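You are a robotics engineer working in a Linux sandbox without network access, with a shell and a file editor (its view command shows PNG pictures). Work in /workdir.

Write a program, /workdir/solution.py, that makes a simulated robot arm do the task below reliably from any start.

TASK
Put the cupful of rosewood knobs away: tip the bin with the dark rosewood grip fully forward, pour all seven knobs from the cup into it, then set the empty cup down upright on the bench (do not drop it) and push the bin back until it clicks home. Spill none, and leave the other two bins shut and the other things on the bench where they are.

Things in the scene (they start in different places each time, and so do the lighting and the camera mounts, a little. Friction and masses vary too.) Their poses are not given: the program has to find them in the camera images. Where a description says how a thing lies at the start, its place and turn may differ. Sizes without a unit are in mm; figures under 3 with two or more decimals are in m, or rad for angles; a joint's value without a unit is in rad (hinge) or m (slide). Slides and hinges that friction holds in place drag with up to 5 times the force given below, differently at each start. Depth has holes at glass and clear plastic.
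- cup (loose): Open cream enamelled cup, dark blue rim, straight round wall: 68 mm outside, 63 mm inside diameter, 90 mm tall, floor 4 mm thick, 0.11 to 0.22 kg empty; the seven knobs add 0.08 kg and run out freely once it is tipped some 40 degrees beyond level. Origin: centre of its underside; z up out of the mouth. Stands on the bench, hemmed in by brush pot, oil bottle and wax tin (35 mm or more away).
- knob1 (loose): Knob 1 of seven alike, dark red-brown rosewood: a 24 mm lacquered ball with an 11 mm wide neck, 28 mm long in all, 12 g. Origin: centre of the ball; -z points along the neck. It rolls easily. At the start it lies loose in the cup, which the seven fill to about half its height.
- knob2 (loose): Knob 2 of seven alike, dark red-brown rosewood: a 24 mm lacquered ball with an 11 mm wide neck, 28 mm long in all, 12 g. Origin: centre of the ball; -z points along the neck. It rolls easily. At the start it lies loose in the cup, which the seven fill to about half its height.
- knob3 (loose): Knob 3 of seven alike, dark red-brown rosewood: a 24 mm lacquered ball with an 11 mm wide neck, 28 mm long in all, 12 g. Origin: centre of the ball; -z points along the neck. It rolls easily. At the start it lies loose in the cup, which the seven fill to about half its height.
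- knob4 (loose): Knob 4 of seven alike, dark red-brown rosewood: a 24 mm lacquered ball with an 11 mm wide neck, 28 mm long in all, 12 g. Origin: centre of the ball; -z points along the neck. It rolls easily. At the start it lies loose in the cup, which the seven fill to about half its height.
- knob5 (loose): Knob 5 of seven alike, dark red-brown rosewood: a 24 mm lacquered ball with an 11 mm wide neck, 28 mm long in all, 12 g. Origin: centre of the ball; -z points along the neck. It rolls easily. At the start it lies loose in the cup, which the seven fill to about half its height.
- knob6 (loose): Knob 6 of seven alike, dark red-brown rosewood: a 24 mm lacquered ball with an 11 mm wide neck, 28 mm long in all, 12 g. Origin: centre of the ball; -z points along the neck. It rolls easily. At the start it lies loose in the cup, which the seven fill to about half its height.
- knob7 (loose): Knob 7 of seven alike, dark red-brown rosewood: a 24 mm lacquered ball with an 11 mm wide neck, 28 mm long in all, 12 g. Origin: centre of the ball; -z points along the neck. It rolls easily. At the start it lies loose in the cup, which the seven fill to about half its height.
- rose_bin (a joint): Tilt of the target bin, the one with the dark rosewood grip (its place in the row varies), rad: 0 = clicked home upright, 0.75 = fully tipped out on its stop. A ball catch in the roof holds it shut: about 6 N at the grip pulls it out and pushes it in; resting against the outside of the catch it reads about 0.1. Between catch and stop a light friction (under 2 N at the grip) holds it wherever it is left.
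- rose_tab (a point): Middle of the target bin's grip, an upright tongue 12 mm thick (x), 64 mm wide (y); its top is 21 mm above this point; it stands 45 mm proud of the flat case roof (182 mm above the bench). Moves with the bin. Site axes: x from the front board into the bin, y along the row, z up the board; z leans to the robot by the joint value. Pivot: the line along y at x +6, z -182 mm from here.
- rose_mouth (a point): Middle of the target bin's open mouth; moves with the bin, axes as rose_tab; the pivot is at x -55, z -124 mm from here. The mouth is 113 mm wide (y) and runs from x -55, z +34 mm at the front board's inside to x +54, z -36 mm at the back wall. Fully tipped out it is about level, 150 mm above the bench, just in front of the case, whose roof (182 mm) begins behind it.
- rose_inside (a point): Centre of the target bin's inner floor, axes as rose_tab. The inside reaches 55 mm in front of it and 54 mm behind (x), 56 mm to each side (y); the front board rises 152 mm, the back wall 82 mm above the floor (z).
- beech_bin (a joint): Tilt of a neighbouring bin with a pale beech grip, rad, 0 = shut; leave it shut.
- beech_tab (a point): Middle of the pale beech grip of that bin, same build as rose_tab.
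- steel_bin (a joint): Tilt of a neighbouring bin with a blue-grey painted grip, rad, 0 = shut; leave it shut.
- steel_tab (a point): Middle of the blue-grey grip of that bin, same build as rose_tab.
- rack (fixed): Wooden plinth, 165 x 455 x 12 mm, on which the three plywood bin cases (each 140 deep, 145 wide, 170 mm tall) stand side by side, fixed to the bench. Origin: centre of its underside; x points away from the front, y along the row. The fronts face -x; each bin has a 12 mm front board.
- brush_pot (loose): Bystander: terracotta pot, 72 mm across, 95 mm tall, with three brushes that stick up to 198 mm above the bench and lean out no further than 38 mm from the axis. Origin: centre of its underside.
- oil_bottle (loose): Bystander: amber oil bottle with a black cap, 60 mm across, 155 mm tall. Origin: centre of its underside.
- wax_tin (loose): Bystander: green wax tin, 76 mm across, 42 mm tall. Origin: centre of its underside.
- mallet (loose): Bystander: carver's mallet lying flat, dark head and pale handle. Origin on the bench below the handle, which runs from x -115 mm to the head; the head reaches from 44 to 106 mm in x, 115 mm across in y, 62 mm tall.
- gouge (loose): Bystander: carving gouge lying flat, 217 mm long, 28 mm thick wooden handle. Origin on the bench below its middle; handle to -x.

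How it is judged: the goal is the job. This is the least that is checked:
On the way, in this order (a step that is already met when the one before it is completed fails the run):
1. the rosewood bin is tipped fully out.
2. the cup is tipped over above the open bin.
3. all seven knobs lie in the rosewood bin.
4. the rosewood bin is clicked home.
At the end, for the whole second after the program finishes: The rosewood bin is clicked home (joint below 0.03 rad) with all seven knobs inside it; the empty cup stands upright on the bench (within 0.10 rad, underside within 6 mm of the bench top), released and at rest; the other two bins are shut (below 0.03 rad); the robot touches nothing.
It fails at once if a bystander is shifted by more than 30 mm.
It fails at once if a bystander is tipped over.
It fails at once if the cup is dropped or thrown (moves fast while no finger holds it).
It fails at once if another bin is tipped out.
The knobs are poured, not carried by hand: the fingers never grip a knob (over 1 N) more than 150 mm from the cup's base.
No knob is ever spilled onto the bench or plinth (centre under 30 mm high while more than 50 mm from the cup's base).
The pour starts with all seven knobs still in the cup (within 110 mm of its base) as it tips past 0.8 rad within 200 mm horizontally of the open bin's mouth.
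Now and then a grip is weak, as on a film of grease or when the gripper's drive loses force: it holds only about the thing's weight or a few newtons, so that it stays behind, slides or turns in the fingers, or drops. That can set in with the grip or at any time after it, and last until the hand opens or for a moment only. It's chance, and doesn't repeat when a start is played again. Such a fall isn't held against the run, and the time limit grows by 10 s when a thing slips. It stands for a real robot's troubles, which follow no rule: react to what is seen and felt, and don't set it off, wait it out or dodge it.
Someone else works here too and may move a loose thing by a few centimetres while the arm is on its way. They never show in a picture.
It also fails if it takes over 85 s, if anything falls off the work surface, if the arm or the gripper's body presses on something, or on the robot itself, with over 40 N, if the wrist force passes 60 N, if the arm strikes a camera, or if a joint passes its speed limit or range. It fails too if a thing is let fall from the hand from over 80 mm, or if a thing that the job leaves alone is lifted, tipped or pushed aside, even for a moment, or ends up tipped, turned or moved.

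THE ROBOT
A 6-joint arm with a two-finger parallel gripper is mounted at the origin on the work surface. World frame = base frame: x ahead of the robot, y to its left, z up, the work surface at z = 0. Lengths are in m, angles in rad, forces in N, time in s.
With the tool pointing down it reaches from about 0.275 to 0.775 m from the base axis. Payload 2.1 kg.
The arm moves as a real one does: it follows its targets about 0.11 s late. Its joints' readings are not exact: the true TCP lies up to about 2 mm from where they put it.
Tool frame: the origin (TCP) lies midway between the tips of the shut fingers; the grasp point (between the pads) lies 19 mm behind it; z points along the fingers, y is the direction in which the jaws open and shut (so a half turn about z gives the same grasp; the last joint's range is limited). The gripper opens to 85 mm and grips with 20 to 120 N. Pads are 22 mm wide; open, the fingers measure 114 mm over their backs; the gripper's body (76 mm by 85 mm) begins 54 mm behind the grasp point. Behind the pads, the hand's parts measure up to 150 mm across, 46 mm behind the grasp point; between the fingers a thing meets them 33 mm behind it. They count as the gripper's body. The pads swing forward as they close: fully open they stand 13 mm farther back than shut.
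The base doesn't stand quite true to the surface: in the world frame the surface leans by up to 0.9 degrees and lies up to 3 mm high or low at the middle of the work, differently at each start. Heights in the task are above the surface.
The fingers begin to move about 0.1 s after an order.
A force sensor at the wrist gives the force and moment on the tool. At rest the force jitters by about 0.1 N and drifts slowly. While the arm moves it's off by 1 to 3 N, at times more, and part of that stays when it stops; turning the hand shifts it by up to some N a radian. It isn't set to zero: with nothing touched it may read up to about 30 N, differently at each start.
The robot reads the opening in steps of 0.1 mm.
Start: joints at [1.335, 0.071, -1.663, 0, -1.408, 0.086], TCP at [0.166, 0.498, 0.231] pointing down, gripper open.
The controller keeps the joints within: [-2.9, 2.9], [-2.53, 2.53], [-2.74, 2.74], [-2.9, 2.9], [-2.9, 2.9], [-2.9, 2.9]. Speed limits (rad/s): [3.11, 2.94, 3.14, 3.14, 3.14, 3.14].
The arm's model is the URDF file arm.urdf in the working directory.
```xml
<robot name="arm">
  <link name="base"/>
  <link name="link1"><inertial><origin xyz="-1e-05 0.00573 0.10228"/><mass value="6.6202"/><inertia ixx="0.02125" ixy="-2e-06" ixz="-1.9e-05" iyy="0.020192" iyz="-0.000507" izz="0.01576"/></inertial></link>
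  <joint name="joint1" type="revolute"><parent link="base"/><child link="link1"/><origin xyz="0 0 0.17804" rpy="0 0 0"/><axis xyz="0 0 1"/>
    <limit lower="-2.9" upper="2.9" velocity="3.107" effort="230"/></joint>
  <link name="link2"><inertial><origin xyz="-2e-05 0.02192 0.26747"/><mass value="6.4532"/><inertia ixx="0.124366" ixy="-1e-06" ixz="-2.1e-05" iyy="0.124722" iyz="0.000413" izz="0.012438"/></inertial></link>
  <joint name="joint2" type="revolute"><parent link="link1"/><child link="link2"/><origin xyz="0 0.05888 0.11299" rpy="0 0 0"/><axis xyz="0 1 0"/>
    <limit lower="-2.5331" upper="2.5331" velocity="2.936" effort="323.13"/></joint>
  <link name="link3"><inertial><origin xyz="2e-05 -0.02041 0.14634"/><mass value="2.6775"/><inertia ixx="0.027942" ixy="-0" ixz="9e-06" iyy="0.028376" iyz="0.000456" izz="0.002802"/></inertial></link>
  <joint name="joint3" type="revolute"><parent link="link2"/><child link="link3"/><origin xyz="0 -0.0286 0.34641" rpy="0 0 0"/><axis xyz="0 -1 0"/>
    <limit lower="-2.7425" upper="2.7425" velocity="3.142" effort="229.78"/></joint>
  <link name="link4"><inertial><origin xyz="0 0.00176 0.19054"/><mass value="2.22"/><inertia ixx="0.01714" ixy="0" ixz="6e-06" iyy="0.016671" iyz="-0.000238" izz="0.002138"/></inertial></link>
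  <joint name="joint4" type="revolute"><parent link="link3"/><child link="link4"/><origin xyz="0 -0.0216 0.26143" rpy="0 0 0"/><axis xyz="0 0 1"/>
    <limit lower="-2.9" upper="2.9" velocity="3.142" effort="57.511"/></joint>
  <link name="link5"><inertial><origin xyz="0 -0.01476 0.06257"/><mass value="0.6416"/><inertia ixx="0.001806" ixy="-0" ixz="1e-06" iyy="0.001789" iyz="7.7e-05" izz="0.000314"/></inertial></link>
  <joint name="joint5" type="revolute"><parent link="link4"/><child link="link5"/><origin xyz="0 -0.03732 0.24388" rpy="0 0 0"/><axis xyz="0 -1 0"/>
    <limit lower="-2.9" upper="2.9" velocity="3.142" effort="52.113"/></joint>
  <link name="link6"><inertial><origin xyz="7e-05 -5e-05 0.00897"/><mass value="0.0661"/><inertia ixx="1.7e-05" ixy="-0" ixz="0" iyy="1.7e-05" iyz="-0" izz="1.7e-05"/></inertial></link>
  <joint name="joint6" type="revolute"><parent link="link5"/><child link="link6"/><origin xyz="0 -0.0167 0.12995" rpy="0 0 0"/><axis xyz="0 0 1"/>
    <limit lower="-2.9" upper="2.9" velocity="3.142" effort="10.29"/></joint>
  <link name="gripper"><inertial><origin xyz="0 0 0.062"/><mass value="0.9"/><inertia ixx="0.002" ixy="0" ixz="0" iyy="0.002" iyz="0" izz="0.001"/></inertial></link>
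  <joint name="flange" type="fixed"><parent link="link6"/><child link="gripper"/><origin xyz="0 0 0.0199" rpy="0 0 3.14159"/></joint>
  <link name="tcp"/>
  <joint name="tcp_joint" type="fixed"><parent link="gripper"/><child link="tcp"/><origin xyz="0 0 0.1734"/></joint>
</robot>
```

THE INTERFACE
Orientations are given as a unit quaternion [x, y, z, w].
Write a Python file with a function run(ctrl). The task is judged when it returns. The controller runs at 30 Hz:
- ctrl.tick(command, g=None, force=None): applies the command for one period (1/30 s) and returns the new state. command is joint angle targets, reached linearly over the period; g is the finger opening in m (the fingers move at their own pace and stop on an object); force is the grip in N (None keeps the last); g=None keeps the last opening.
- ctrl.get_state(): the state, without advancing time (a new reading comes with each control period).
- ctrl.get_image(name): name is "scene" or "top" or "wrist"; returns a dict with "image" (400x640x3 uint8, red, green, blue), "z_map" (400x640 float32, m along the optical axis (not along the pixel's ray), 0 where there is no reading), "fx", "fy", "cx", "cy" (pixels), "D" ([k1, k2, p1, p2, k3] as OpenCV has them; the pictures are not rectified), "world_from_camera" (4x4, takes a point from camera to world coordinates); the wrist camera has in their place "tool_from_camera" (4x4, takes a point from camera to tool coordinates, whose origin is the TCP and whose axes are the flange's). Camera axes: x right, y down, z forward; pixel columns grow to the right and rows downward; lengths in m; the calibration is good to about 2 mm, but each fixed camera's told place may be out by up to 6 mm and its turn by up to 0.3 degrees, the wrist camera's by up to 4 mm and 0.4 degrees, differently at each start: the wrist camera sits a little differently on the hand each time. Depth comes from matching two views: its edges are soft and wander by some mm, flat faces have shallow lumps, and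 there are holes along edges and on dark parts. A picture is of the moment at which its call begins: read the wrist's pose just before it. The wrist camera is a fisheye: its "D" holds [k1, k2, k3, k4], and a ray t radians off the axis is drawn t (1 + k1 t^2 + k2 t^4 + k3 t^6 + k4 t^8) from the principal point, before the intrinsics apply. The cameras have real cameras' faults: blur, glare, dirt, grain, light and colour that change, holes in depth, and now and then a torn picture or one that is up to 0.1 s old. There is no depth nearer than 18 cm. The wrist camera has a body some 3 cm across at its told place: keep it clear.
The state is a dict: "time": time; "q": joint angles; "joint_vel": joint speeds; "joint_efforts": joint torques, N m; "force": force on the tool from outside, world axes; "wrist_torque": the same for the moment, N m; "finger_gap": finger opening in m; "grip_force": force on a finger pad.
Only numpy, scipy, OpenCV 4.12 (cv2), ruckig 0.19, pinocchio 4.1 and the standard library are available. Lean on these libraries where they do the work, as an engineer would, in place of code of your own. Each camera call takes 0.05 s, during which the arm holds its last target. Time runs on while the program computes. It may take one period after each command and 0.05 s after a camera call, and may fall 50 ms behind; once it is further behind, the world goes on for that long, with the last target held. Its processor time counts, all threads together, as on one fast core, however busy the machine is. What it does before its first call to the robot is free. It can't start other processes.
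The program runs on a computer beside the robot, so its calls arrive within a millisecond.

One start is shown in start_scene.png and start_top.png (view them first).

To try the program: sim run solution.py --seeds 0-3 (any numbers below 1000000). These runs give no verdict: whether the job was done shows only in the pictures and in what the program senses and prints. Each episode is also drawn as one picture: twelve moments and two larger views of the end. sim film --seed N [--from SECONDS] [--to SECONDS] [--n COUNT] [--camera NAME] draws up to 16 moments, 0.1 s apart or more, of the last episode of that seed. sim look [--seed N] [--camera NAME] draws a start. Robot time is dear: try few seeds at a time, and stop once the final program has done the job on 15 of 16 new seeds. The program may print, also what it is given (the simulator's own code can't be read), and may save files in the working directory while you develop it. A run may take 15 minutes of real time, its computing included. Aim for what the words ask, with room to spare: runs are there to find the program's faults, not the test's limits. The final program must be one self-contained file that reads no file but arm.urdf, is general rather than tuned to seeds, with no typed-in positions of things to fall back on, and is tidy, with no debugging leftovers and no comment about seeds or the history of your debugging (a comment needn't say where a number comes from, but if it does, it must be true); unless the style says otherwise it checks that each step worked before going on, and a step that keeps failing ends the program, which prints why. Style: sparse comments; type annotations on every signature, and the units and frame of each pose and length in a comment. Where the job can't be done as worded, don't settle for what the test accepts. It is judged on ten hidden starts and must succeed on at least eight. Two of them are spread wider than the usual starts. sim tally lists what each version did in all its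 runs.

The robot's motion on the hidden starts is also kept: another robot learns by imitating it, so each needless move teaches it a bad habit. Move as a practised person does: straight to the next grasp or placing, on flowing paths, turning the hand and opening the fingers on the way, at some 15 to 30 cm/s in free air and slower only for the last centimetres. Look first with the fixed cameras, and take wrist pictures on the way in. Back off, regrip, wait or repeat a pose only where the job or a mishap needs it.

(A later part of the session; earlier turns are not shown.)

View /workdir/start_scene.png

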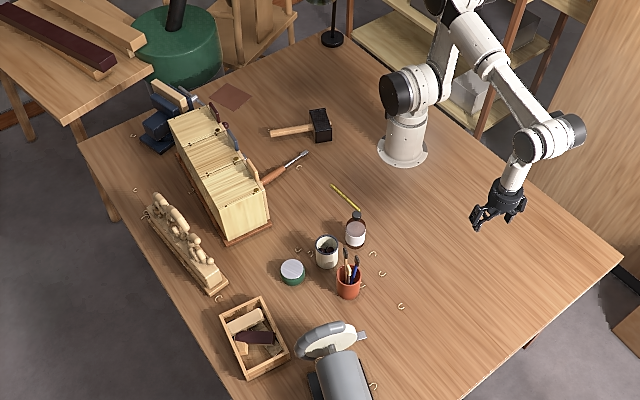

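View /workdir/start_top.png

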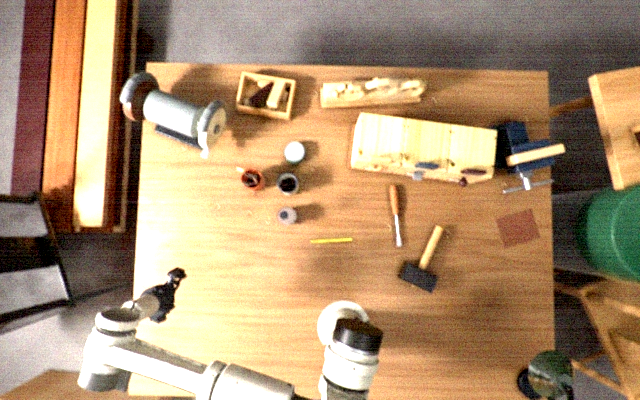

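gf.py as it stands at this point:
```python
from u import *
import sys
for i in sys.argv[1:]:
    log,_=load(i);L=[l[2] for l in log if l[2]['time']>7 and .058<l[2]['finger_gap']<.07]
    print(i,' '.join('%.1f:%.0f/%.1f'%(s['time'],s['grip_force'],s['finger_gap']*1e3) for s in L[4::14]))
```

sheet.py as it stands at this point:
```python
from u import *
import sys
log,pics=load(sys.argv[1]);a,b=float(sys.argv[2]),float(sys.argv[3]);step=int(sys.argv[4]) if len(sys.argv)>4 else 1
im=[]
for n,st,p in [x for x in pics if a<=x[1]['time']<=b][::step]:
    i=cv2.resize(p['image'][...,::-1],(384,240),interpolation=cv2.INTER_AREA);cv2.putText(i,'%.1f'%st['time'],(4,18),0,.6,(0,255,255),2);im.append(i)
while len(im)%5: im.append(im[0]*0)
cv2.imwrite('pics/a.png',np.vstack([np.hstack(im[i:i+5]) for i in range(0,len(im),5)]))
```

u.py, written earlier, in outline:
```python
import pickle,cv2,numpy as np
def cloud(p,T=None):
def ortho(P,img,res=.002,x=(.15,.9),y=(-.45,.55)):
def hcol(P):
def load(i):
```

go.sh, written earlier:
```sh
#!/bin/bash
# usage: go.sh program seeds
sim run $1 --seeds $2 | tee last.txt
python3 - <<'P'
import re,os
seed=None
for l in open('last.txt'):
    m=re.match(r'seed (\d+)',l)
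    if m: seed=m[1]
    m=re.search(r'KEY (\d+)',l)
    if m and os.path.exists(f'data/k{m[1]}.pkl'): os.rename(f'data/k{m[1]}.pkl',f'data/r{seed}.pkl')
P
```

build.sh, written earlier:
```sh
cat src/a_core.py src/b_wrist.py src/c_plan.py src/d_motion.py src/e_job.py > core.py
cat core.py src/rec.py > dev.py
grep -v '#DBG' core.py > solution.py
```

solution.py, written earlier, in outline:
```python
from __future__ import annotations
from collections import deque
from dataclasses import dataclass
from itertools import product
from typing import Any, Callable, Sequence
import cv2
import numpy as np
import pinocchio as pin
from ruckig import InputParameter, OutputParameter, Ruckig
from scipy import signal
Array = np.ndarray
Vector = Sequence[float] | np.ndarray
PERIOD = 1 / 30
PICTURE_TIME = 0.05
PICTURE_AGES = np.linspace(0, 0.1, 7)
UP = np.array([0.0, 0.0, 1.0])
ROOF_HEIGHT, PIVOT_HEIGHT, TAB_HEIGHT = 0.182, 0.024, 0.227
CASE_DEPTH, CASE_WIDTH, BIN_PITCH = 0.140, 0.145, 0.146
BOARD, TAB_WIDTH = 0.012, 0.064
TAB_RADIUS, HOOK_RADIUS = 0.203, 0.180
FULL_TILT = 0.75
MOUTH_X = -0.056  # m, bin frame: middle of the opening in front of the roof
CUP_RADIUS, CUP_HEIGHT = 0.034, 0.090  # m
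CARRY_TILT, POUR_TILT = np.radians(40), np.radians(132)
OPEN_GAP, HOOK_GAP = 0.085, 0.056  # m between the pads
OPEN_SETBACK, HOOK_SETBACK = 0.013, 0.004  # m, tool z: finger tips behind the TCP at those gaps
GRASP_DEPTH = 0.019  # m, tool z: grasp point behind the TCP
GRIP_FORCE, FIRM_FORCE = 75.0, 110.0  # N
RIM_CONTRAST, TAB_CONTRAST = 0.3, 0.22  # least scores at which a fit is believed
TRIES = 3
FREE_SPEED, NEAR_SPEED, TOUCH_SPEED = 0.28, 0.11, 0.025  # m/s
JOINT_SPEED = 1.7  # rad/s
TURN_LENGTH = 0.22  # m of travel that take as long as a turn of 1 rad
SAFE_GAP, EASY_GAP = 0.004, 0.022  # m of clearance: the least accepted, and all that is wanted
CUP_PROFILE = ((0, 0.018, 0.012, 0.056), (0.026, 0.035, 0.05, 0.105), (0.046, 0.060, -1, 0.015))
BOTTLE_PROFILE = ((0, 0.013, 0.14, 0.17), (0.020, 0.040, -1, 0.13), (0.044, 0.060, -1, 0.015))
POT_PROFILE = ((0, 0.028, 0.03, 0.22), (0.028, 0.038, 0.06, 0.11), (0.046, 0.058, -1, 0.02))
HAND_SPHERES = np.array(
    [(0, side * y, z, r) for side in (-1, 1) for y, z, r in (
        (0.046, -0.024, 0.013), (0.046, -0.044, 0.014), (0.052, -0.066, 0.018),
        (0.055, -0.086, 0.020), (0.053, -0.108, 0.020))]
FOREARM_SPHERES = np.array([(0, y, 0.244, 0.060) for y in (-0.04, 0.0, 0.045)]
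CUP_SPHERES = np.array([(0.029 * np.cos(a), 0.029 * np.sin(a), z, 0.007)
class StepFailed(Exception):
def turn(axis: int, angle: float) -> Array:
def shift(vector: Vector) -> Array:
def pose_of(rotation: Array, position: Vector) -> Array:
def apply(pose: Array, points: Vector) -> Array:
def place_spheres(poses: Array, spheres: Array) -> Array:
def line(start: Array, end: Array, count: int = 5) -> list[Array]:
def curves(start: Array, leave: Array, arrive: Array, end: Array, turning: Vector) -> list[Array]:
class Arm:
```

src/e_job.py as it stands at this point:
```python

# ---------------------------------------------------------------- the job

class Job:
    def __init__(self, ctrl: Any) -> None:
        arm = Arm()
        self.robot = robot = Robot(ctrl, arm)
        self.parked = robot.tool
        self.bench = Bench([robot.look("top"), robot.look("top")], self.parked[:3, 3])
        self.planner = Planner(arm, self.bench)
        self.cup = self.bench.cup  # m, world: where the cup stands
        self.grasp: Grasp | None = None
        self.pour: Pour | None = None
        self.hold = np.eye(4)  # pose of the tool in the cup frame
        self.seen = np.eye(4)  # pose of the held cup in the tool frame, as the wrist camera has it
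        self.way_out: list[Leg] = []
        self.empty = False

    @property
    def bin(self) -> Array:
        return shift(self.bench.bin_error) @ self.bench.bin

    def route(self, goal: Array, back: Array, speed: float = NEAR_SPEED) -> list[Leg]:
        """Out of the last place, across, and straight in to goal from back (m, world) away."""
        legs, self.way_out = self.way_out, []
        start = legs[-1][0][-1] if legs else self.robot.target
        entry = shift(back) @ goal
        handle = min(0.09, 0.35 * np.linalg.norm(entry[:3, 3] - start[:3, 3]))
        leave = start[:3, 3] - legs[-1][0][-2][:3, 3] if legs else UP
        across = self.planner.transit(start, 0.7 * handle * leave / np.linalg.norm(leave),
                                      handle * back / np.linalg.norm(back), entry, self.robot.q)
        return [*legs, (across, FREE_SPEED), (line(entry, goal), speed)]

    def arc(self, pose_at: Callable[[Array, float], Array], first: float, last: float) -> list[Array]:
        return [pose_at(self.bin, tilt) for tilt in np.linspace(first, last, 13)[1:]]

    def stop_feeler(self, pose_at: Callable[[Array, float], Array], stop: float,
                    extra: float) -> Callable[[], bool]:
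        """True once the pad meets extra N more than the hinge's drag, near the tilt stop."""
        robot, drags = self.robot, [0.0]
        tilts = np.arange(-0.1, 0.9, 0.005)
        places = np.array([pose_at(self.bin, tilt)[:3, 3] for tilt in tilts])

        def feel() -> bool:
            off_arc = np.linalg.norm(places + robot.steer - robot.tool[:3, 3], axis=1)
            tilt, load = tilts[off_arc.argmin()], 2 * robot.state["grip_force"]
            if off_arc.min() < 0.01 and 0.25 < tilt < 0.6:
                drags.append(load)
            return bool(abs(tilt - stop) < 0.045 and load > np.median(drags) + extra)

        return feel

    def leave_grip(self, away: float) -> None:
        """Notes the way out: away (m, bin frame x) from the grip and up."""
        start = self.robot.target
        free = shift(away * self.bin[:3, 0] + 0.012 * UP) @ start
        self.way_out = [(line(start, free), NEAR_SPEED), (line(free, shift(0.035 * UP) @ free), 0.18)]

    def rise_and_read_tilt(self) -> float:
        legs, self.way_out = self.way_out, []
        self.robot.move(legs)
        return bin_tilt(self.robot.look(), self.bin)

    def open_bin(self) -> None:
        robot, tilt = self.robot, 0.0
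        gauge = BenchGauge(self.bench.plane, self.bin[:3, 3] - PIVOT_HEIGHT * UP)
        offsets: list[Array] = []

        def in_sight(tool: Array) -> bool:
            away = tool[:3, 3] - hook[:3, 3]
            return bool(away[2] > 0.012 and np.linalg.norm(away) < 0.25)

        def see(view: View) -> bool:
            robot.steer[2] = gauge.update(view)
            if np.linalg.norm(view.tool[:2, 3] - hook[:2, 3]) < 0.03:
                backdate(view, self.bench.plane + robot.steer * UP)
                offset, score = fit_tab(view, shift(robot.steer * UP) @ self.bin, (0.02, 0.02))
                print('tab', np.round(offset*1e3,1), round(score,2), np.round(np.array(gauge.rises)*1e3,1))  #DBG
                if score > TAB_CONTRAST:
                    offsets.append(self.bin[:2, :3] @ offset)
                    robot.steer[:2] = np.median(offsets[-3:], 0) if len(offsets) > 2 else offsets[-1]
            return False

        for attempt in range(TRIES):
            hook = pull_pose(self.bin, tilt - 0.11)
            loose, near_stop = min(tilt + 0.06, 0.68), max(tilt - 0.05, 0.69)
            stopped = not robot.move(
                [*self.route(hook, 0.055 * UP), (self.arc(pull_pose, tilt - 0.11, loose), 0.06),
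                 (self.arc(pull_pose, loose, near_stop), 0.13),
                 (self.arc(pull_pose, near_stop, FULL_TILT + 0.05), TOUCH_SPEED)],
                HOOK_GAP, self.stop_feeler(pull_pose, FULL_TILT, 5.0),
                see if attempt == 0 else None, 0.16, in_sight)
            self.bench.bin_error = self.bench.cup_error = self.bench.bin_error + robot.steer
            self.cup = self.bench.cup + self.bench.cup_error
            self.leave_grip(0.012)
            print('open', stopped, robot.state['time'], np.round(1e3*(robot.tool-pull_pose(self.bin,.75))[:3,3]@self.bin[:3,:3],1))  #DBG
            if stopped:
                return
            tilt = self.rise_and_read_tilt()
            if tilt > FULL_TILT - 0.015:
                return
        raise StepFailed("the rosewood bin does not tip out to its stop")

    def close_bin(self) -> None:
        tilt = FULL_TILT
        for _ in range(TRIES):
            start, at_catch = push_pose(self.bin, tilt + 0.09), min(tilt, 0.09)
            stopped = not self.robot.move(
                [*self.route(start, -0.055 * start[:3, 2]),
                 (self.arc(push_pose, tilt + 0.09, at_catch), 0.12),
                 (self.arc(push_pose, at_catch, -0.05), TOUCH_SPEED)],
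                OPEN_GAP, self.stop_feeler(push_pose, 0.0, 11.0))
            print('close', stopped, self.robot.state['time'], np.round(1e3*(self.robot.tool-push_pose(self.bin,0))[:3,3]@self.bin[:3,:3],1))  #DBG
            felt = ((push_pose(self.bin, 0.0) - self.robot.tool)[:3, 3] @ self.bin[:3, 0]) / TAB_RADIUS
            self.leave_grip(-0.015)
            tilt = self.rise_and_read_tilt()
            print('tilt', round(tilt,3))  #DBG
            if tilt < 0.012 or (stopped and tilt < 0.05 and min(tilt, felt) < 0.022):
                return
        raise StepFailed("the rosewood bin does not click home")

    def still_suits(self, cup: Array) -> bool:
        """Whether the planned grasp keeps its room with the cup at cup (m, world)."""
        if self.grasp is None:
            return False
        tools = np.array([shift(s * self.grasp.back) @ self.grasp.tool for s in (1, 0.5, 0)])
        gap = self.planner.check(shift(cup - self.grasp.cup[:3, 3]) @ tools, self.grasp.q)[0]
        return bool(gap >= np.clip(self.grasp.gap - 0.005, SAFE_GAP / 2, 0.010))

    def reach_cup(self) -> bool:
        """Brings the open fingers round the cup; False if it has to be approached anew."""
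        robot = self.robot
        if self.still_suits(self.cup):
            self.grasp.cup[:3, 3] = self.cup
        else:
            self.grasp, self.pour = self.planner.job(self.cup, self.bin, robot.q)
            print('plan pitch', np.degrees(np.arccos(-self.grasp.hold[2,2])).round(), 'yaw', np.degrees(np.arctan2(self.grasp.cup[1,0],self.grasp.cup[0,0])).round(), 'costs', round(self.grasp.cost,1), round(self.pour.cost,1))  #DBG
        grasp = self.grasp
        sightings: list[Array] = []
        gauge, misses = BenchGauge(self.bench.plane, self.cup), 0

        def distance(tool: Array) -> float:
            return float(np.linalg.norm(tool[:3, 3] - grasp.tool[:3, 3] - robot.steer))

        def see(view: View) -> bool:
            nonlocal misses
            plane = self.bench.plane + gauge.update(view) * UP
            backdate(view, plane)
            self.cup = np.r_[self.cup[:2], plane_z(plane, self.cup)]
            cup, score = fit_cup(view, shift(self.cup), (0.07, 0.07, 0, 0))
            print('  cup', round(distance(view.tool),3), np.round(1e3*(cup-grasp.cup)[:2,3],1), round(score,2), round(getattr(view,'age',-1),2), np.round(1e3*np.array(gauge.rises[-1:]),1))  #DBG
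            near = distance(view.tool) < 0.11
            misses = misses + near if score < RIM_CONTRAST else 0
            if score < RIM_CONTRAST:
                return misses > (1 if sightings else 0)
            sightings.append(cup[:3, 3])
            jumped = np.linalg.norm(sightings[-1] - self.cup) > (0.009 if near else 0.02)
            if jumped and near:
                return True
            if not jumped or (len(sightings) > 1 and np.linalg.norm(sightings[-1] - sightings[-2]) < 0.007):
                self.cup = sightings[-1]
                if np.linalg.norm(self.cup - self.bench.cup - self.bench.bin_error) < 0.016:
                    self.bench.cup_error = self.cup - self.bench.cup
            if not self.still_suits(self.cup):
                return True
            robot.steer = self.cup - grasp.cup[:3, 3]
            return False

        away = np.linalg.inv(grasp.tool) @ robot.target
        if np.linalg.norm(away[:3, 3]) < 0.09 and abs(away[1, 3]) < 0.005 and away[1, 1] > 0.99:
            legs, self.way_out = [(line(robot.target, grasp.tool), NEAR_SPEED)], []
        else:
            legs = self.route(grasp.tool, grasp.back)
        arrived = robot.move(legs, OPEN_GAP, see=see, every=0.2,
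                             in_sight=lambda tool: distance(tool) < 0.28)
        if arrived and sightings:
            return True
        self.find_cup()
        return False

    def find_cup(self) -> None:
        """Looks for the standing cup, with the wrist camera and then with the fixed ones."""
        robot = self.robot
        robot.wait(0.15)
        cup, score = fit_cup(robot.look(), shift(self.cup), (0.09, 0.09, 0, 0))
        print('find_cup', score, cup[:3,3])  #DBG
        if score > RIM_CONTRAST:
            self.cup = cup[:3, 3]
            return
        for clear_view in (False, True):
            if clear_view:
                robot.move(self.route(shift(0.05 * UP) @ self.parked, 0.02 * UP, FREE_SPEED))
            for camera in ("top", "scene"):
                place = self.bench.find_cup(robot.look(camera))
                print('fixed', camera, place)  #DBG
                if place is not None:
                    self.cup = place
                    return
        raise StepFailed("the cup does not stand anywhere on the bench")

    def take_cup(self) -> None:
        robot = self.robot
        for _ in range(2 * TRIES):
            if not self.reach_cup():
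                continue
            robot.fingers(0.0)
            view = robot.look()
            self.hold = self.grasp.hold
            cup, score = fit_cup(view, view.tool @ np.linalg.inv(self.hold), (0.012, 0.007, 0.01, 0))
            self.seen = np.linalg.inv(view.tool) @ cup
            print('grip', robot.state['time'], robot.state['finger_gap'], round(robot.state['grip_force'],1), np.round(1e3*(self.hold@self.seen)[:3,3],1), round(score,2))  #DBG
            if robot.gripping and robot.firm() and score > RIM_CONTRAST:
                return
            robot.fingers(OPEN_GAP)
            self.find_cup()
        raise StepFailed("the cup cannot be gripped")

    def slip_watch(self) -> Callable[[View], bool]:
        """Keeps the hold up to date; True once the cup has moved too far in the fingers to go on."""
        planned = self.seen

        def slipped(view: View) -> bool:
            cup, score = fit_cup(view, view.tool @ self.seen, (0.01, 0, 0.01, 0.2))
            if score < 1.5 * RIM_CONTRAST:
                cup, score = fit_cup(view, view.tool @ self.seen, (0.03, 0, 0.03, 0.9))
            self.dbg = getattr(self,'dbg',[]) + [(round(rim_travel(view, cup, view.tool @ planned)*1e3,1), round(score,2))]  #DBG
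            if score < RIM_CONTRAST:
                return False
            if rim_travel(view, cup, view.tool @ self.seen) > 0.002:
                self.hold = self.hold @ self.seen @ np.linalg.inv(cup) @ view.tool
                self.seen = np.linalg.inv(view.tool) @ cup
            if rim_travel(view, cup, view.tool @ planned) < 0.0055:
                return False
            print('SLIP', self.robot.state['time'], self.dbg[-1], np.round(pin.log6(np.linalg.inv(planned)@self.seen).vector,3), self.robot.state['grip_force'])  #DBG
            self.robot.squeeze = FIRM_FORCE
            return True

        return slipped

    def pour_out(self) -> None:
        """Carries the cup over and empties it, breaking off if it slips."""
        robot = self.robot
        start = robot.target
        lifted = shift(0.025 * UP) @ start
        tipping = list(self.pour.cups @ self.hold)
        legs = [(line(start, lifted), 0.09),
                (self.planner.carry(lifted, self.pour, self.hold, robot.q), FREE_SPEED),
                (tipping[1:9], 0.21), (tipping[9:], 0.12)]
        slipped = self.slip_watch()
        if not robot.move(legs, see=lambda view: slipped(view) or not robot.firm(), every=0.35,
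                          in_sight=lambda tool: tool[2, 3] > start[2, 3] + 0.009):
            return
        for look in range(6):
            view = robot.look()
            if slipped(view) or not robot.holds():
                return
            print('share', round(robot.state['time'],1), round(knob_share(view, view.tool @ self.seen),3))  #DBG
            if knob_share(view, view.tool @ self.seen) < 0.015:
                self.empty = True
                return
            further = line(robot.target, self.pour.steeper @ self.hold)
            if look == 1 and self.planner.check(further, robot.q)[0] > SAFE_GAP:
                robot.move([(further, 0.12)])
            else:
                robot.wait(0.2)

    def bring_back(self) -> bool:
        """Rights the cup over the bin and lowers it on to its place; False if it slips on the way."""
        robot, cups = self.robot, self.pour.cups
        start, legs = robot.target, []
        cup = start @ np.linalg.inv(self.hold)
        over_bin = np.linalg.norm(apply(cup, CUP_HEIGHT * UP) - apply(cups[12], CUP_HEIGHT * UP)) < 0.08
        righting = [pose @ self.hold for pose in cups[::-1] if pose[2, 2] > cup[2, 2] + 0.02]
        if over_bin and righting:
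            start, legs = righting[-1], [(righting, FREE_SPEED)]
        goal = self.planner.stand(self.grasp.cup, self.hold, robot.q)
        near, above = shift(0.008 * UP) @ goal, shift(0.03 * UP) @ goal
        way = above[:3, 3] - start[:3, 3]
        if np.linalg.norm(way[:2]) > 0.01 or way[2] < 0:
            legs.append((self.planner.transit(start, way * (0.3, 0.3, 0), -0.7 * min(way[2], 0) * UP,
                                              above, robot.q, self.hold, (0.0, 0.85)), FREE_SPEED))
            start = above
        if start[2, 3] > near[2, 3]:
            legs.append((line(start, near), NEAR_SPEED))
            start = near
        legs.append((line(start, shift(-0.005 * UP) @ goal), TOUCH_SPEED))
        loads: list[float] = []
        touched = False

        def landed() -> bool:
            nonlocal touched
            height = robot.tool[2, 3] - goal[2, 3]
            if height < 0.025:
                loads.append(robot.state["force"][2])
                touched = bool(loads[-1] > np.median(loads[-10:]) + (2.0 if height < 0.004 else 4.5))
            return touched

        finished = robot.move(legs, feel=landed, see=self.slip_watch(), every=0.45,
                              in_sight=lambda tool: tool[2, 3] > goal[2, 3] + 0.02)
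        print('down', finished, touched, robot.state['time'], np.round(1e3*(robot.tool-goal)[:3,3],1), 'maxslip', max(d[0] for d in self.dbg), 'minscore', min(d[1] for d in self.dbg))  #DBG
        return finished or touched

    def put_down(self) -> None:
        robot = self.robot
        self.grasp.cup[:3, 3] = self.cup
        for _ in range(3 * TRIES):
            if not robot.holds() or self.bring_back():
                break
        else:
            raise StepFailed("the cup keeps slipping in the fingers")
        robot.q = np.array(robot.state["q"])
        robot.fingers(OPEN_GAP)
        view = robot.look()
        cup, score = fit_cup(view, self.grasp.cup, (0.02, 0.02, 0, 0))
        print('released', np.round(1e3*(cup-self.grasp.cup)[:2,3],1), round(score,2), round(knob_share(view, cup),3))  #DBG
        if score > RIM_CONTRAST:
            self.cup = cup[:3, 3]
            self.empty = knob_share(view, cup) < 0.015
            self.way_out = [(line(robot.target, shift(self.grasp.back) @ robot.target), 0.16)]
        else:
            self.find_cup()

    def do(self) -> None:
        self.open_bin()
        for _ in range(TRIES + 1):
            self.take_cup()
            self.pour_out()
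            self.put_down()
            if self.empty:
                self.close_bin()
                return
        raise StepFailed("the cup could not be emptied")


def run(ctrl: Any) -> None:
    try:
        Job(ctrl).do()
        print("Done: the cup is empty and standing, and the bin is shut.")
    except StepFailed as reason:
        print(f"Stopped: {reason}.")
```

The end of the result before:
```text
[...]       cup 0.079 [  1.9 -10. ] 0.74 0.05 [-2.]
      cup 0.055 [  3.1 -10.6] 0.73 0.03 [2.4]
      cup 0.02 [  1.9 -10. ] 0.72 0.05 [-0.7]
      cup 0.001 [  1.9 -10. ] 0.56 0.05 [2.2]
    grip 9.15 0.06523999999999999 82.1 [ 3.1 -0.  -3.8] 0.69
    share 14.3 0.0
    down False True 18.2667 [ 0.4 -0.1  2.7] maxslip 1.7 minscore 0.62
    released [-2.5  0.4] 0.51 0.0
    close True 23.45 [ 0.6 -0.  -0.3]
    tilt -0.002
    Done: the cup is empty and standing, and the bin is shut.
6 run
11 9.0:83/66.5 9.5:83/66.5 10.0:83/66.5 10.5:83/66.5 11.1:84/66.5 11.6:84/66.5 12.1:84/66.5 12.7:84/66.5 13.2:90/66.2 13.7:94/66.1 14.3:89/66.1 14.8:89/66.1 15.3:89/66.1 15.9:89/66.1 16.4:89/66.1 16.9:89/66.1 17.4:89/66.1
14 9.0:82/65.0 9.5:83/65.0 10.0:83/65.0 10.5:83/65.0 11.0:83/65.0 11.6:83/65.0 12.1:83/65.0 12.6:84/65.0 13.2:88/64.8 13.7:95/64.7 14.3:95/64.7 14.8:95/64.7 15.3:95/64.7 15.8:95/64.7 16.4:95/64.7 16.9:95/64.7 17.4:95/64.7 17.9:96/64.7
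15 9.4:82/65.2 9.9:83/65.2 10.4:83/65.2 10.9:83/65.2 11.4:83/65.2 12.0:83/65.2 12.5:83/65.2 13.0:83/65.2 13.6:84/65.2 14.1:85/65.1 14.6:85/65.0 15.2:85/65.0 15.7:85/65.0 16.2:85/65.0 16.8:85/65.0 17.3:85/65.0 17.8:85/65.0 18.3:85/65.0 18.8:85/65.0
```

```bash
cd /workdir; sed -i 's/^GRASP_DEPTH = 0.019.*/GRASP_DEPTH = 0.020  # m, tool z: the cup'"'"'s axis behind the TCP/' src/a_core.py; sh build.sh
cat > src/inj.py <<'E'

_run2=run
class _Inj:
    def __init__(s,c): s.c=c;s.t0=None;s.over=False;s.g=None
    def fix(s,st): return dict(st,grip_force=80.) if s.g and not s.over and st['finger_gap']>.055 else st
    def get_state(s): return s.fix(s.c.get_state())
    def get_image(s,n): return s.c.get_image(n)
    def tick(s,q,g=None,force=None):
        st=s.c.get_state()
        if g==0 and s.t0 is None: s.t0=st['time']
        if g and s.t0: s.over=True
        if s.t0 and not s.over and st['time']>=s.t0+WHEN:
            if MODE=='stay': s.g=.0695
            if MODE=='drop': s.g=.085 if st['time']<s.t0+WHEN+.4 else 1e-4
            if MODE=='loose':
                s.g=s.g or .064; force=20
                s.g+=np.clip((st['grip_force']-2.2)*2e-5,-1e-4,1.2e-4)
            g=s.g or g
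        return s.fix(s.c.tick(q,g,force))
def run(ctrl):
    if MODE=='moved':
        ob=Job.open_bin
        def f(s): ob(s);s.cup=s.cup+(.02,-.03,0);s.bench.cup=s.bench.cup+(.02,-.03,0)
        Job.open_bin=f
    _run2(_Inj(ctrl))
E
cat > inj.sh <<'E'
(cat dev.py; echo "MODE='$1';WHEN=$2"; cat src/inj.py) > fault.py; ./go.sh fault.py $3 | grep -v -E "^    tab|printed|KEY"
E
sh inj.sh stay 0 14; sh inj.sh loose 0.8 10;  sh inj.sh moved 0 16; sh inj.sh drop 8.3 13
```

```text
seed 14: ran (30.53 s, 0.48 s of it while the program computed)
  peaks (forces smoothed over 0.04 s; joint_speed as a share of its limit): {'wrist_N': 23.1, 'joint_speed': 0.46}
    open True 5.5833 [-1.7 -0.  -1.9]
    plan pitch 58.0 yaw 138.0 costs -0.1 1.2
      cup 0.263 [-2.5  0. ] 0.64 0.03 [2.3]
      cup 0.195 [ 0.  -6.2] 0.68 0.0 [1.5]
      cup 0.128 [ 1.2 -5. ] 0.71 0.07 [-2.9]
      cup 0.073 [ 1.2 -6.9] 0.78 0.05 [-2.3]
      cup 0.044 [ 1.9 -6.9] 0.81 0.02 [0.8]
      cup 0.013 [ 1.2 -6.9] 0.77 0.0 [0.8]
    grip 8.9083 0.06943999999999999 80.0 [ 0.6 -0.  -0.6] 0.77
    SLIP 9.425 (9.2, 0.77) [-0.003  0.    -0.015 -0.     0.025  0.   ] 80.0
    SLIP 9.7083 (10.7, 0.34) [-0.013  0.    -0.024  0.     0.225  0.   ] 80.0
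    down False False 10.0417 [ 1.5 -9.9 38.8] maxslip 10.7 minscore 0.34
    down True False 11.6417 [-0.  -0.  -4.7] maxslip 10.7 minscore 0.34
    released [-0.5  0.4] 0.74 0.073
      cup 0.039 [-0.6  0.6] 0.81 0.0 [0.3]
      cup 0.045 [-0.6  0.6] 0.8 0.0 [0.5]
      cup 0.083 [-0.6  0.6] 0.74 0.0 [0.7]
      cup 0.108 [-1.9  1.2] 0.77 0.05 [-6.2]
      cup 0.083 [-0.6 -0.6] 0.8 0.0 [0.6]
      cup 0.046 [-0.6 -0.6] 0.78 0.07 [-6.7]
      cup 0.015 [-0.6 -0.6] 0.82 0.0 [0.7]
    grip 14.3417 0.06481999999999999 120.2 [ 1.3 -0.6 -1.2] 0.81
    share 19.4 0.0
    down False True 23.2083 [ 0.6 -0.1  3. ] maxslip 10.7 minscore 0.34
    released [-3.3  3.8] 0.81 0.0
    close True 28.2917 [ 0.3 -0.  -0.3]
    tilt -0.002
    Done: the cup is empty and standing, and the bin is shut.
seed 14 drawn, picture: /workdir/pics/film_31_14.png
1 run
seed 10: ran (22.78 s, 0.97 s of it while the program computed)
  peaks (forces smoothed over 0.04 s; joint_speed as a share of its limit): {'wrist_N': 11.94, 'joint_speed': 0.52}
    open True 5.2833 [ 3.  -0.   2.5]
    plan pitch 58.0 yaw 126.0 costs -0.2 1.1
      cup 0.268 [-5.6  0.6] 0.59 0.0 [-3.]
      cup 0.199 [-2.5  8.1] 0.66 0.05 [-4.3]
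      cup 0.138 [-2.5  0. ] 0.64 0.07 [-8.3]
      cup 0.07 [-2.5 -3.1] 0.8 0.02 [-5.5]
      cup 0.044 [-2.5 -1.9] 0.81 0.07 [-8.9]
      cup 0.014 [-2.5 -2.5] 0.8 0.02 [-5.5]
    grip 8.5083 0.06635999999999999 82.3 [ 2.5  3.8 -1.9] 0.78
    share 13.7 0.0
    down True False 18.025 [ 0.  -0.1 -4.9] maxslip 24.6 minscore 0.2
    released [  4.6 -15.9] 0.17 0.0
    find_cup 0.16138745844364166 [ 0.54295633  0.20577631 -0.00199255]
    fixed top None
    fixed scene None
    fixed top None
    fixed scene None
    Stopped: the cup does not stand anywhere on the bench.
seed 10 drawn, picture: /workdir/pics/film_32_10.png
1 run
seed 16: ran (26.38 s, 0.32 s of it while the program computed)
  peaks (forces smoothed over 0.04 s; joint_speed as a share of its limit): {'wrist_N': 22.65, 'joint_speed': 0.48}
    open True 5.3333 [-0.9 -0.1 -1.2]
    plan pitch 58.0 yaw 138.0 costs -0.0 2.2
      cup 0.264 [-20.6  23.7] 0.73 0.0 [0.7]
      cup 0.198 [-19.4  22.5] 0.76 0.0 [0.]
      cup 0.152 [-18.7  18.8] 0.78 0.02 [-0.6]
      cup 0.079 [-17.5  20. ] 0.77 0.02 [-1.]
      cup 0.045 [-18.1  21.2] 0.77 0.05 [-3.8]
      cup 0.013 [-19.4  21.9] 0.73 0.02 [-1.2]
    grip 9.0667 0.06663999999999999 83.2 [ 1.3  1.3 -1.3] 0.77
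    share 14.5 0.0
    down False True 18.7 [0.5 0.1 2. ] maxslip 2.8 minscore 0.61
    released [-0.5  0.4] 0.77 0.0
    close True 24.15 [ 1.7 -0.1  0.1]
    tilt 0.0
    Done: the cup is empty and standing, and the bin is shut.
seed 16 drawn, picture: /workdir/pics/film_33_16.png
1 run
seed 13: ran (21.82 s, 0.45 s of it while the program computed)
  peaks (forces smoothed over 0.04 s; joint_speed as a share of its limit): {'wrist_N': 13.45, 'joint_speed': 0.54}
    open True 5.9333 [-2.1 -0.  -2.4]
    plan pitch 58.0 yaw 90.0 costs 0.2 1.8
      cup 0.27 [-4.4  3.8] 0.39 0.03 [-0.6]
      cup 0.197 [-3.1  0. ] 0.75 0.03 [-2.4]
      cup 0.117 [-1.3 -4.4] 0.76 0.0 [-2.3]
      cup 0.066 [-1.3 -5. ] 0.82 0.05 [-5.6]
      cup 0.036 [-2.5 -3.7] 0.7 0.0 [-2.2]
      cup 0.007 [-1.9 -4.4] 0.82 0.03 [-5.2]
    grip 9.025 0.06538 82.3 [ 1.9 -1.2 -1.9] 0.8
    share 14.1 0.0
    down False False 17.4083 [ 0.6 -2.  39.1] maxslip 2.9 minscore 0.7
    released [ 3.1 -2.5] 0.14 0.021
    find_cup 0.16614381968975067 [0.39486308 0.24474697 0.00099915]
    fixed top None
    fixed scene None
    fixed top None
    fixed scene None
    Stopped: the cup does not stand anywhere on the bench.
seed 13 drawn, picture: /workdir/pics/film_34_13.png
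1 run
```

```bash
cd /workdir; python3 gf.py 10; python3 sheet.py 13 16 30; cp pics/a.png pics/b.png; python3 sheet.py 10 8.4 30
```

View /workdir/pics/a.png

View /workdir/pics/b.png

```text
10 8.6:82/66.4 9.1:80/66.4 9.6:80/66.4 10.1:80/67.3 10.7:80/68.9 11.3:80/68.6 11.9:80/68.0 12.4:80/67.5 12.9:80/66.8 13.6:80/66.2 14.3:80/65.7 14.9:80/65.0 15.4:80/64.4 15.9:80/63.7 16.4:80/63.1 17.0:80/62.6 17.5:80/61.9 18.0:80/61.3
```

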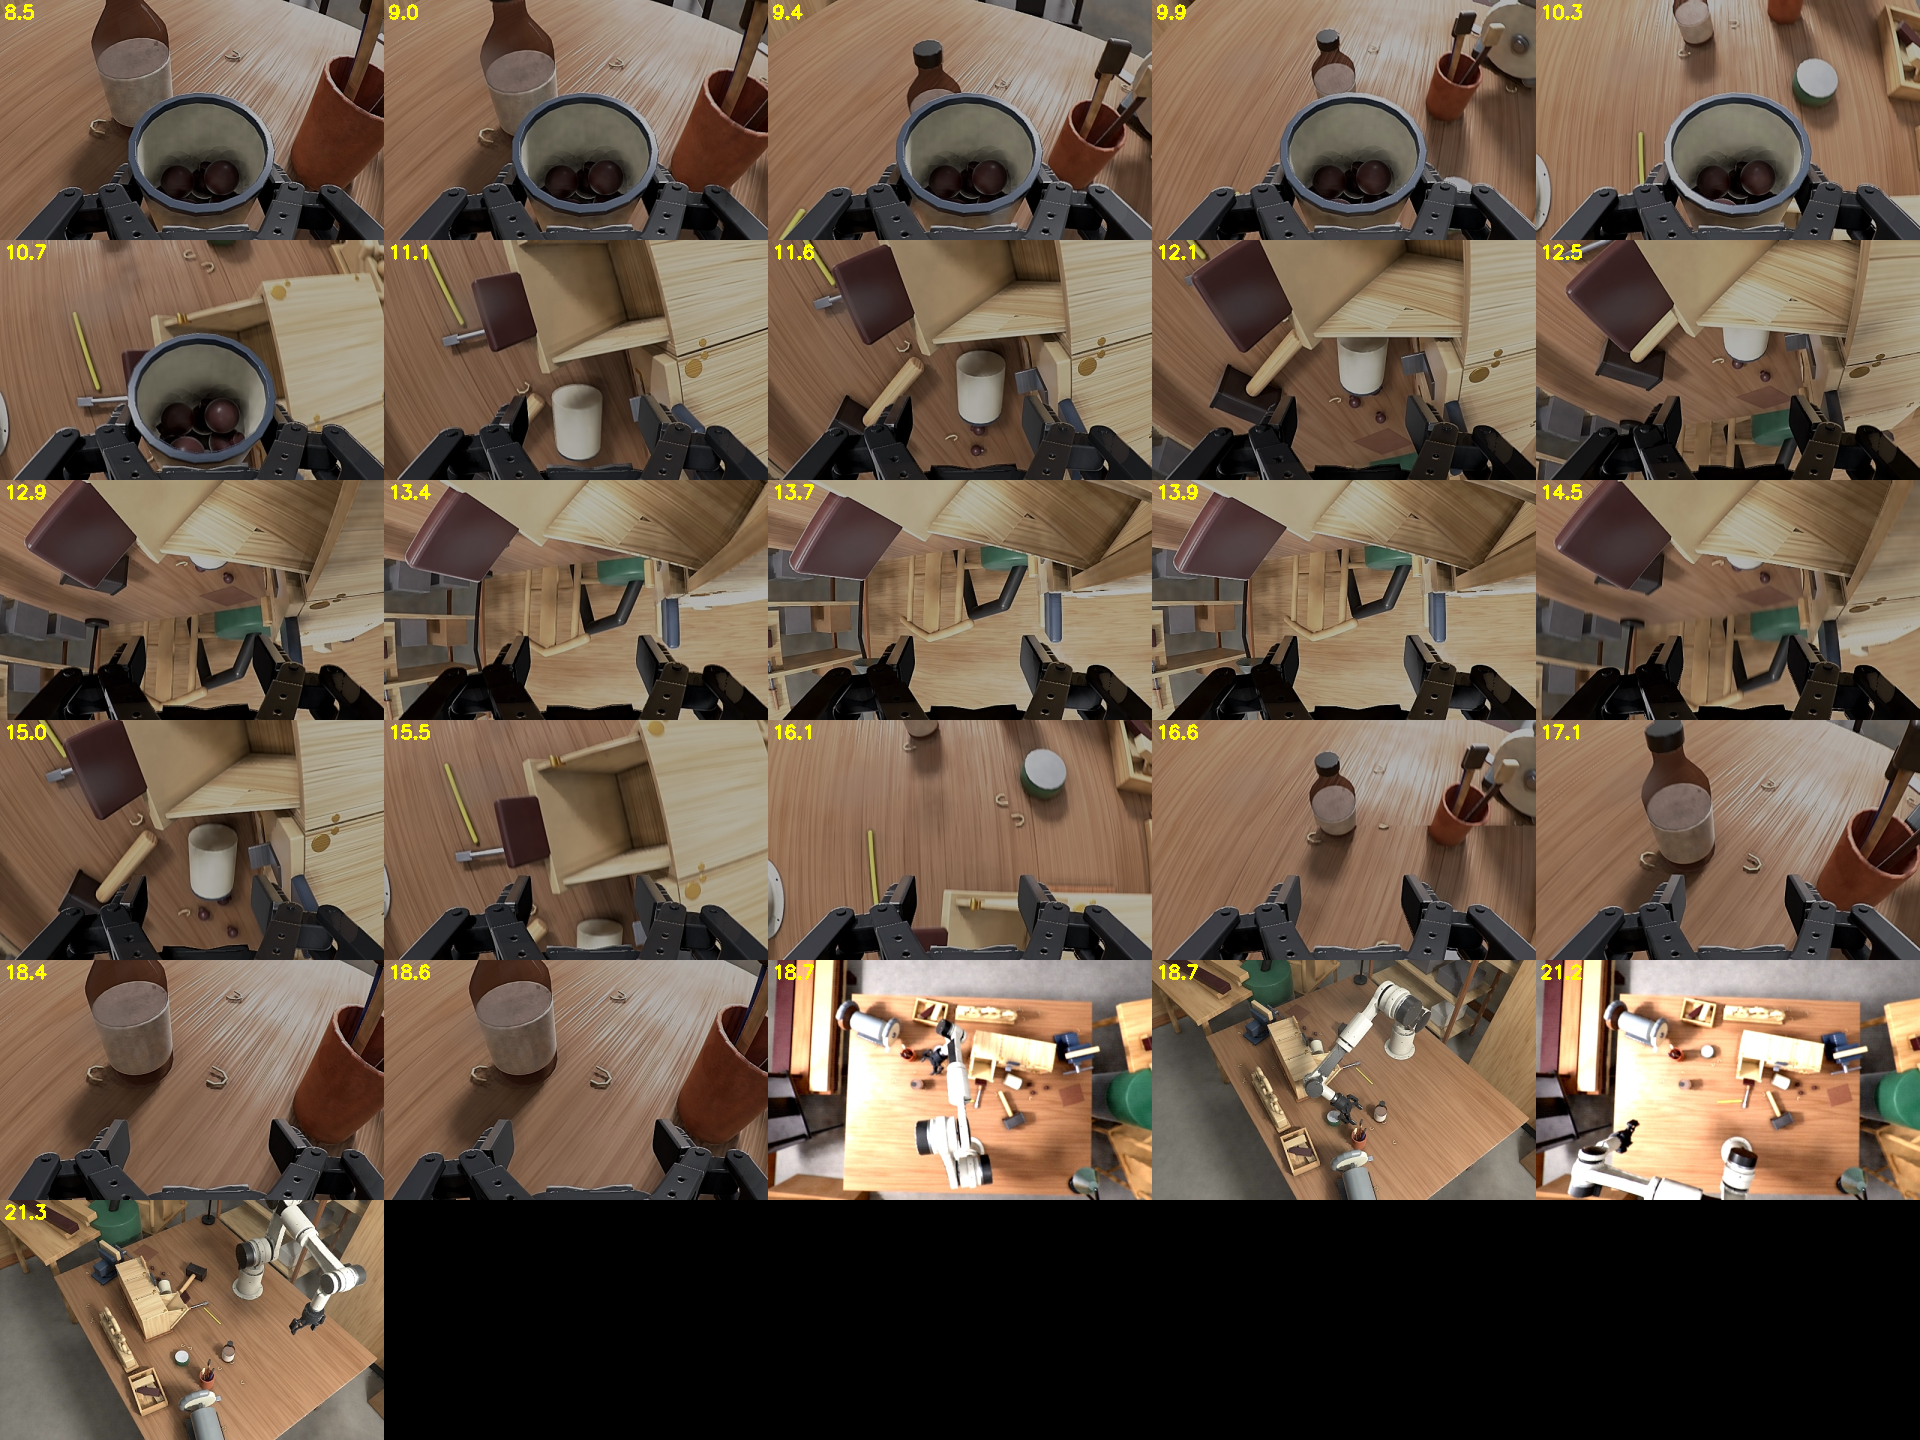

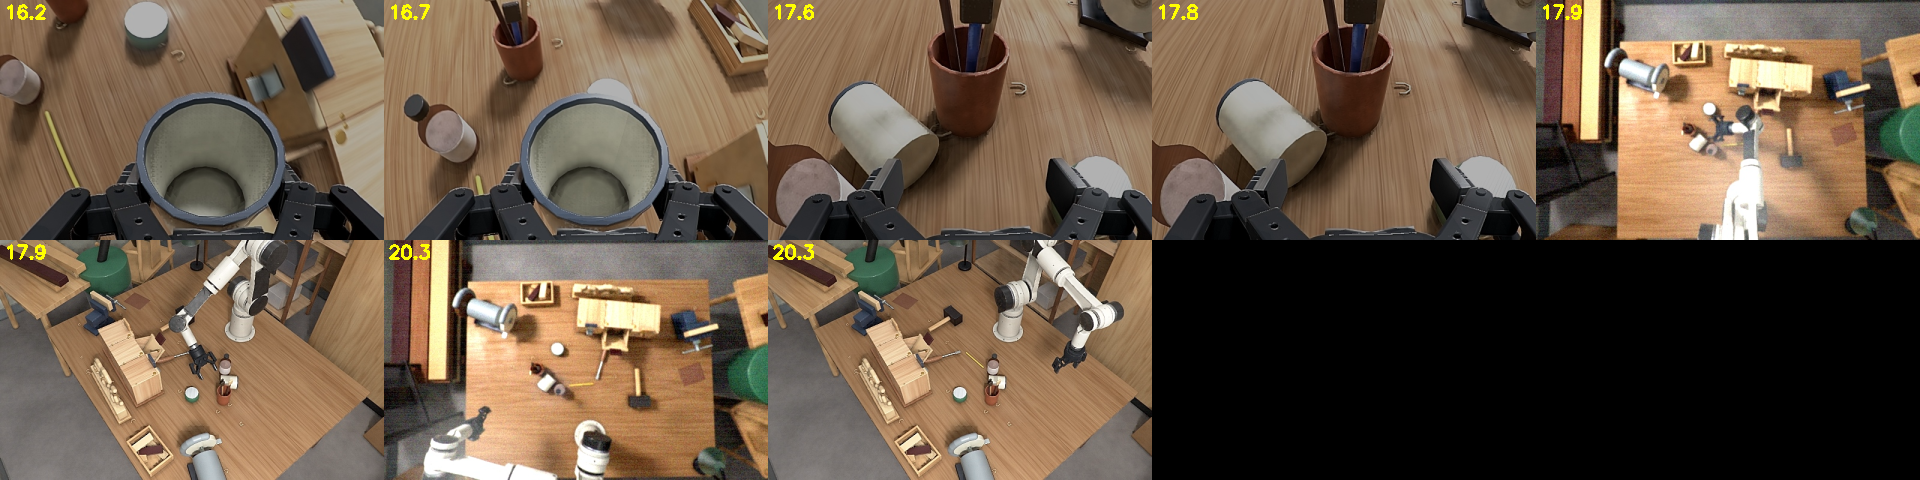

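```bash
cd /workdir; python3 - <<'E'
s=open('src/e_job.py').read()
s=s.replace('''            if score < 1.5 * RIM_CONTRAST:
                cup, score = fit_cup(view, view.tool @ self.seen, (0.03, 0, 0.03, 0.9))
''','''            if score < 1.5 * RIM_CONTRAST:
                far_cup, far_score = fit_cup(view, view.tool @ self.seen, (0.03, 0, 0.03, 0.9))
                if far_score > max(score, RIM_CONTRAST) + 0.08:
                    cup, score = far_cup, far_score
            self.unseen = self.unseen + 1 if score < RIM_CONTRAST else 0
''').replace('''            if score < RIM_CONTRAST:
                return False
            if rim_travel''','''            if self.unseen:
                return False
            if rim_travel''')
s=s.replace("        self.way_out: list","        self.unseen = 0  # pictures in a row that do not show the held cup's rim\n        self.way_out: list")
s=s.replace('''        if not robot.move(legs, see=lambda view: slipped(view) or not robot.firm(), every=0.35,
                          in_sight''','''        if not robot.move(legs, see=lambda view: slipped(view) or self.unseen > 1 or not robot.firm(),
                          every=0.35, in_sight''')
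s=s.replace("shift(0.025 * UP) @ start","shift(0.03 * UP) @ start").replace("(line(start, lifted), 0.09)","(line(start, lifted), 0.08)")
s=s.replace("if knob_share(view, view.tool @ self.seen) < 0.015:","if not self.unseen and knob_share(view, view.tool @ self.seen) < EMPTY_SHARE:").replace("cup) < 0.015","cup) < EMPTY_SHARE")
s=s.replace('''        for _ in range(3 * TRIES):
            if not robot.holds() or self.bring_back():
                break
''','''        for attempt in range(3 * TRIES):
            if attempt or not self.empty:
                robot.wait(0.13)
                self.slip_watch()(robot.look())
            cup = robot.tool @ np.linalg.inv(self.hold)
            standing = cup[2, 3] < self.cup[2] + 0.003 and cup[2, 2] > 0.99
            if standing or not robot.holds() or self.bring_back():
                break
''')
s=s.replace("            self.empty = knob_share(view, cup) < EMPTY_SHARE","            self.empty = self.tipped and knob_share(view, cup) < EMPTY_SHARE")
s=s.replace("        self.empty = False\n","        self.tipped = self.empty = False\n")
s=s.replace('''        if not robot.move(legs, see=lambda view: slipped(view) or self.unseen > 1 or not robot.firm(),
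                          every=0.35, in_sight=lambda tool: tool[2, 3] > start[2, 3] + 0.009):
''','''        finished = robot.move(
            legs, see=lambda view: slipped(view) or self.unseen > 1 or not robot.firm(),
            every=0.35, in_sight=lambda tool: tool[2, 3] > start[2, 3] + 0.009)
        self.tipped |= bool((robot.tool @ np.linalg.inv(self.hold))[2, 2] < 0)
        if not finished:
''')
open('src/e_job.py','w').write(s)
s=open('src/a_core.py').read()
s=s.replace("TRIES = 3","EMPTY_SHARE = 0.015  # knob colour in the view into the cup, below which it is empty\nTRIES = 3")
open('src/a_core.py','w').write(s)
E
sh build.sh; cat > stress.py <<'E'
from u import *
import solution as S,time,collections
from solution import *
rng=np.random.default_rng(0);arm=Arm();res=collections.Counter();fr=S.find_rosewood
class C:
    def __init__(s,st): s.st=dict(st)
    def get_state(s): return s.st
for i in range(19):
    log,pics=load(i);V=[View(p[2]) for p in pics[:2]];S.find_rosewood=fr;hand=np.array([.166,.498,.231]);b0=Bench(V,hand);P0=np.vstack([v.cloud() for v in V]);P0[:,2]-=plane_z(b0.plane,P0)
    rack=b0.bin@shift((.07,-b0.slot*BIN_PITCH,0));L=apply(np.linalg.inv(rack),P0);mr=(abs(L[:,0])<.12)&(abs(L[:,1])<.235);mc=(np.linalg.norm(P0[:,:2]-b0.cup[:2],axis=1)<.175)&~mr
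    for k in range(8):
        P=P0.copy();dr=np.r_[rng.uniform(-.04,.04,2),0];dc=np.r_[rng.uniform(-.04,.04,2),0];a=rng.uniform(-.12,.12);ac=rng.uniform(-.2,.2);slot=int(rng.integers(-1,2))
        P[mr]=apply(shift(dr)@rack@turn(2,a),L[mr]);P[mc]=apply(shift(b0.cup+dc)@turn(2,ac)@shift(-b0.cup),P[mc])
        Lc=apply(np.linalg.inv(shift(dr)@rack@turn(2,a)),P[mc&(P[:,2]>.03)])
        if ((abs(Lc[:,0])<.09)&(abs(Lc[:,1])<.235)).sum()>5 or ((Lc[:,0]>-.23)&(abs(Lc[:,1]-slot*.146)<.08)).sum()>5: continue
        class F:
            def cloud(s): return P.copy()
        S.find_rosewood=lambda v,r:slot;step='bench'
        try:
            j=Job.__new__(Job);j.robot=R=Robot(C(pics[0][1]),arm);j.bench=b=Bench([F()],hand);j.planner=Pl=Planner(arm,b);j.way_out=[]
            if np.linalg.norm(b.cup[:2]-b0.cup[:2]-dc[:2])>.01: raise StepFailed('wrong cup')
            def go(l): R.q=R.schedule(l)[-1]
            step='open';go([*j.route(pull_pose(j.bin,-.11),.055*UP),(j.arc(pull_pose,-.11,.8),.1),(j.arc(pull_pose,.8,.765),.1)]);j.leave_grip(.012)
            step='job';t=time.process_time();g,p=Pl.job(b.cup,j.bin,R.q);t=time.process_time()-t
            step='reach';go(j.route(g.tool,g.back))
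            step='carry';up=shift(.03*UP)@g.tool;c=Pl.carry(up,p,g.hold,R.q);cg=Pl.check(c,R.q,g.hold)[0];go([(c,.2)]);pg=Pl.check(p.cups@g.hold,R.q)[0]
            step='back';goal=Pl.stand(g.cup,g.hold,R.q);ab=shift(.03*UP)@goal;way=(ab-R.target)[:3,3];go([(Pl.transit(R.target,way*(.3,.3,0),-.7*min(way[2],0)*UP,ab,R.q,g.hold,(0,.85)),.2),(line(ab,goal),.1)])
            step='close';j.way_out=[(line(R.target,shift(g.back)@R.target),.1)];s=push_pose(j.bin,.84);go([*j.route(s,-.055*s[:3,2]),(j.arc(push_pose,.84,-.05),.1)])
            res['ok']+=1
            if min(g.gap,cg,pg)<.01 or t>.7 or abs(goal-g.tool).max()>.01: print(i,slot,'gaps %.0f %.0f %.0f t %.1f pitch %.0f cost %.1f turned %d'%(g.gap*1e3,cg*1e3,pg*1e3,t,np.degrees(np.arccos(-g.hold[2,2])),p.cost,abs(goal-g.tool).max()>.01))
        except StepFailed as e: res[step]+=1;print('FAIL',i,k,slot,step,e,b.bin[:2,3],b.cup[:2])
print(res)
E
OPENBLAS_NUM_THREADS=1 python3 stress.py
```

```text
3 0 gaps 6 4 15 t 0.2 pitch 58 cost 2.2 turned 0
3 1 gaps 12 10 23 t 0.2 pitch 42 cost 3.5 turned 0
FAIL 3 4 0 job there is no room to take the cup and pour it [ 0.4792 -0.1582] [0.4876 0.1509]
3 0 gaps 30 9 15 t 0.1 pitch 50 cost 2.8 turned 0
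4 0 gaps 25 9 18 t 0.3 pitch 50 cost 2.8 turned 0
4 1 gaps 12 9 19 t 0.2 pitch 58 cost 1.9 turned 0
5 0 gaps 35 8 15 t 0.1 pitch 50 cost 2.2 turned 0
5 0 gaps 8 13 23 t 0.2 pitch 50 cost 4.1 turned 0
5 1 gaps 11 13 4 t 0.1 pitch 34 cost 8.9 turned 0
6 1 gaps 22 4 15 t 0.3 pitch 50 cost 2.7 turned 0
6 0 gaps 35 4 18 t 0.1 pitch 50 cost 2.8 turned 0
7 0 gaps 25 4 16 t 0.1 pitch 50 cost 2.7 turned 0
7 0 gaps 24 8 18 t 0.1 pitch 50 cost 2.7 turned 0
7 1 gaps 17 8 15 t 0.3 pitch 50 cost 2.4 turned 0
8 0 gaps 35 8 16 t 0.1 pitch 50 cost 2.7 turned 0
9 0 gaps 25 8 17 t 0.3 pitch 50 cost 2.7 turned 0
9 0 gaps 33 8 18 t 0.1 pitch 50 cost 2.7 turned 0
12 1 gaps 18 7 15 t 0.3 pitch 50 cost 2.4 turned 0
17 0 gaps 26 9 12 t 0.3 pitch 50 cost 3.4 turned 0
17 0 gaps 28 8 18 t 0.1 pitch 50 cost 1.8 turned 0
17 0 gaps 23 9 15 t 0.1 pitch 50 cost 2.6 turned 0
Counter({'ok': 150, 'job': 1})
```

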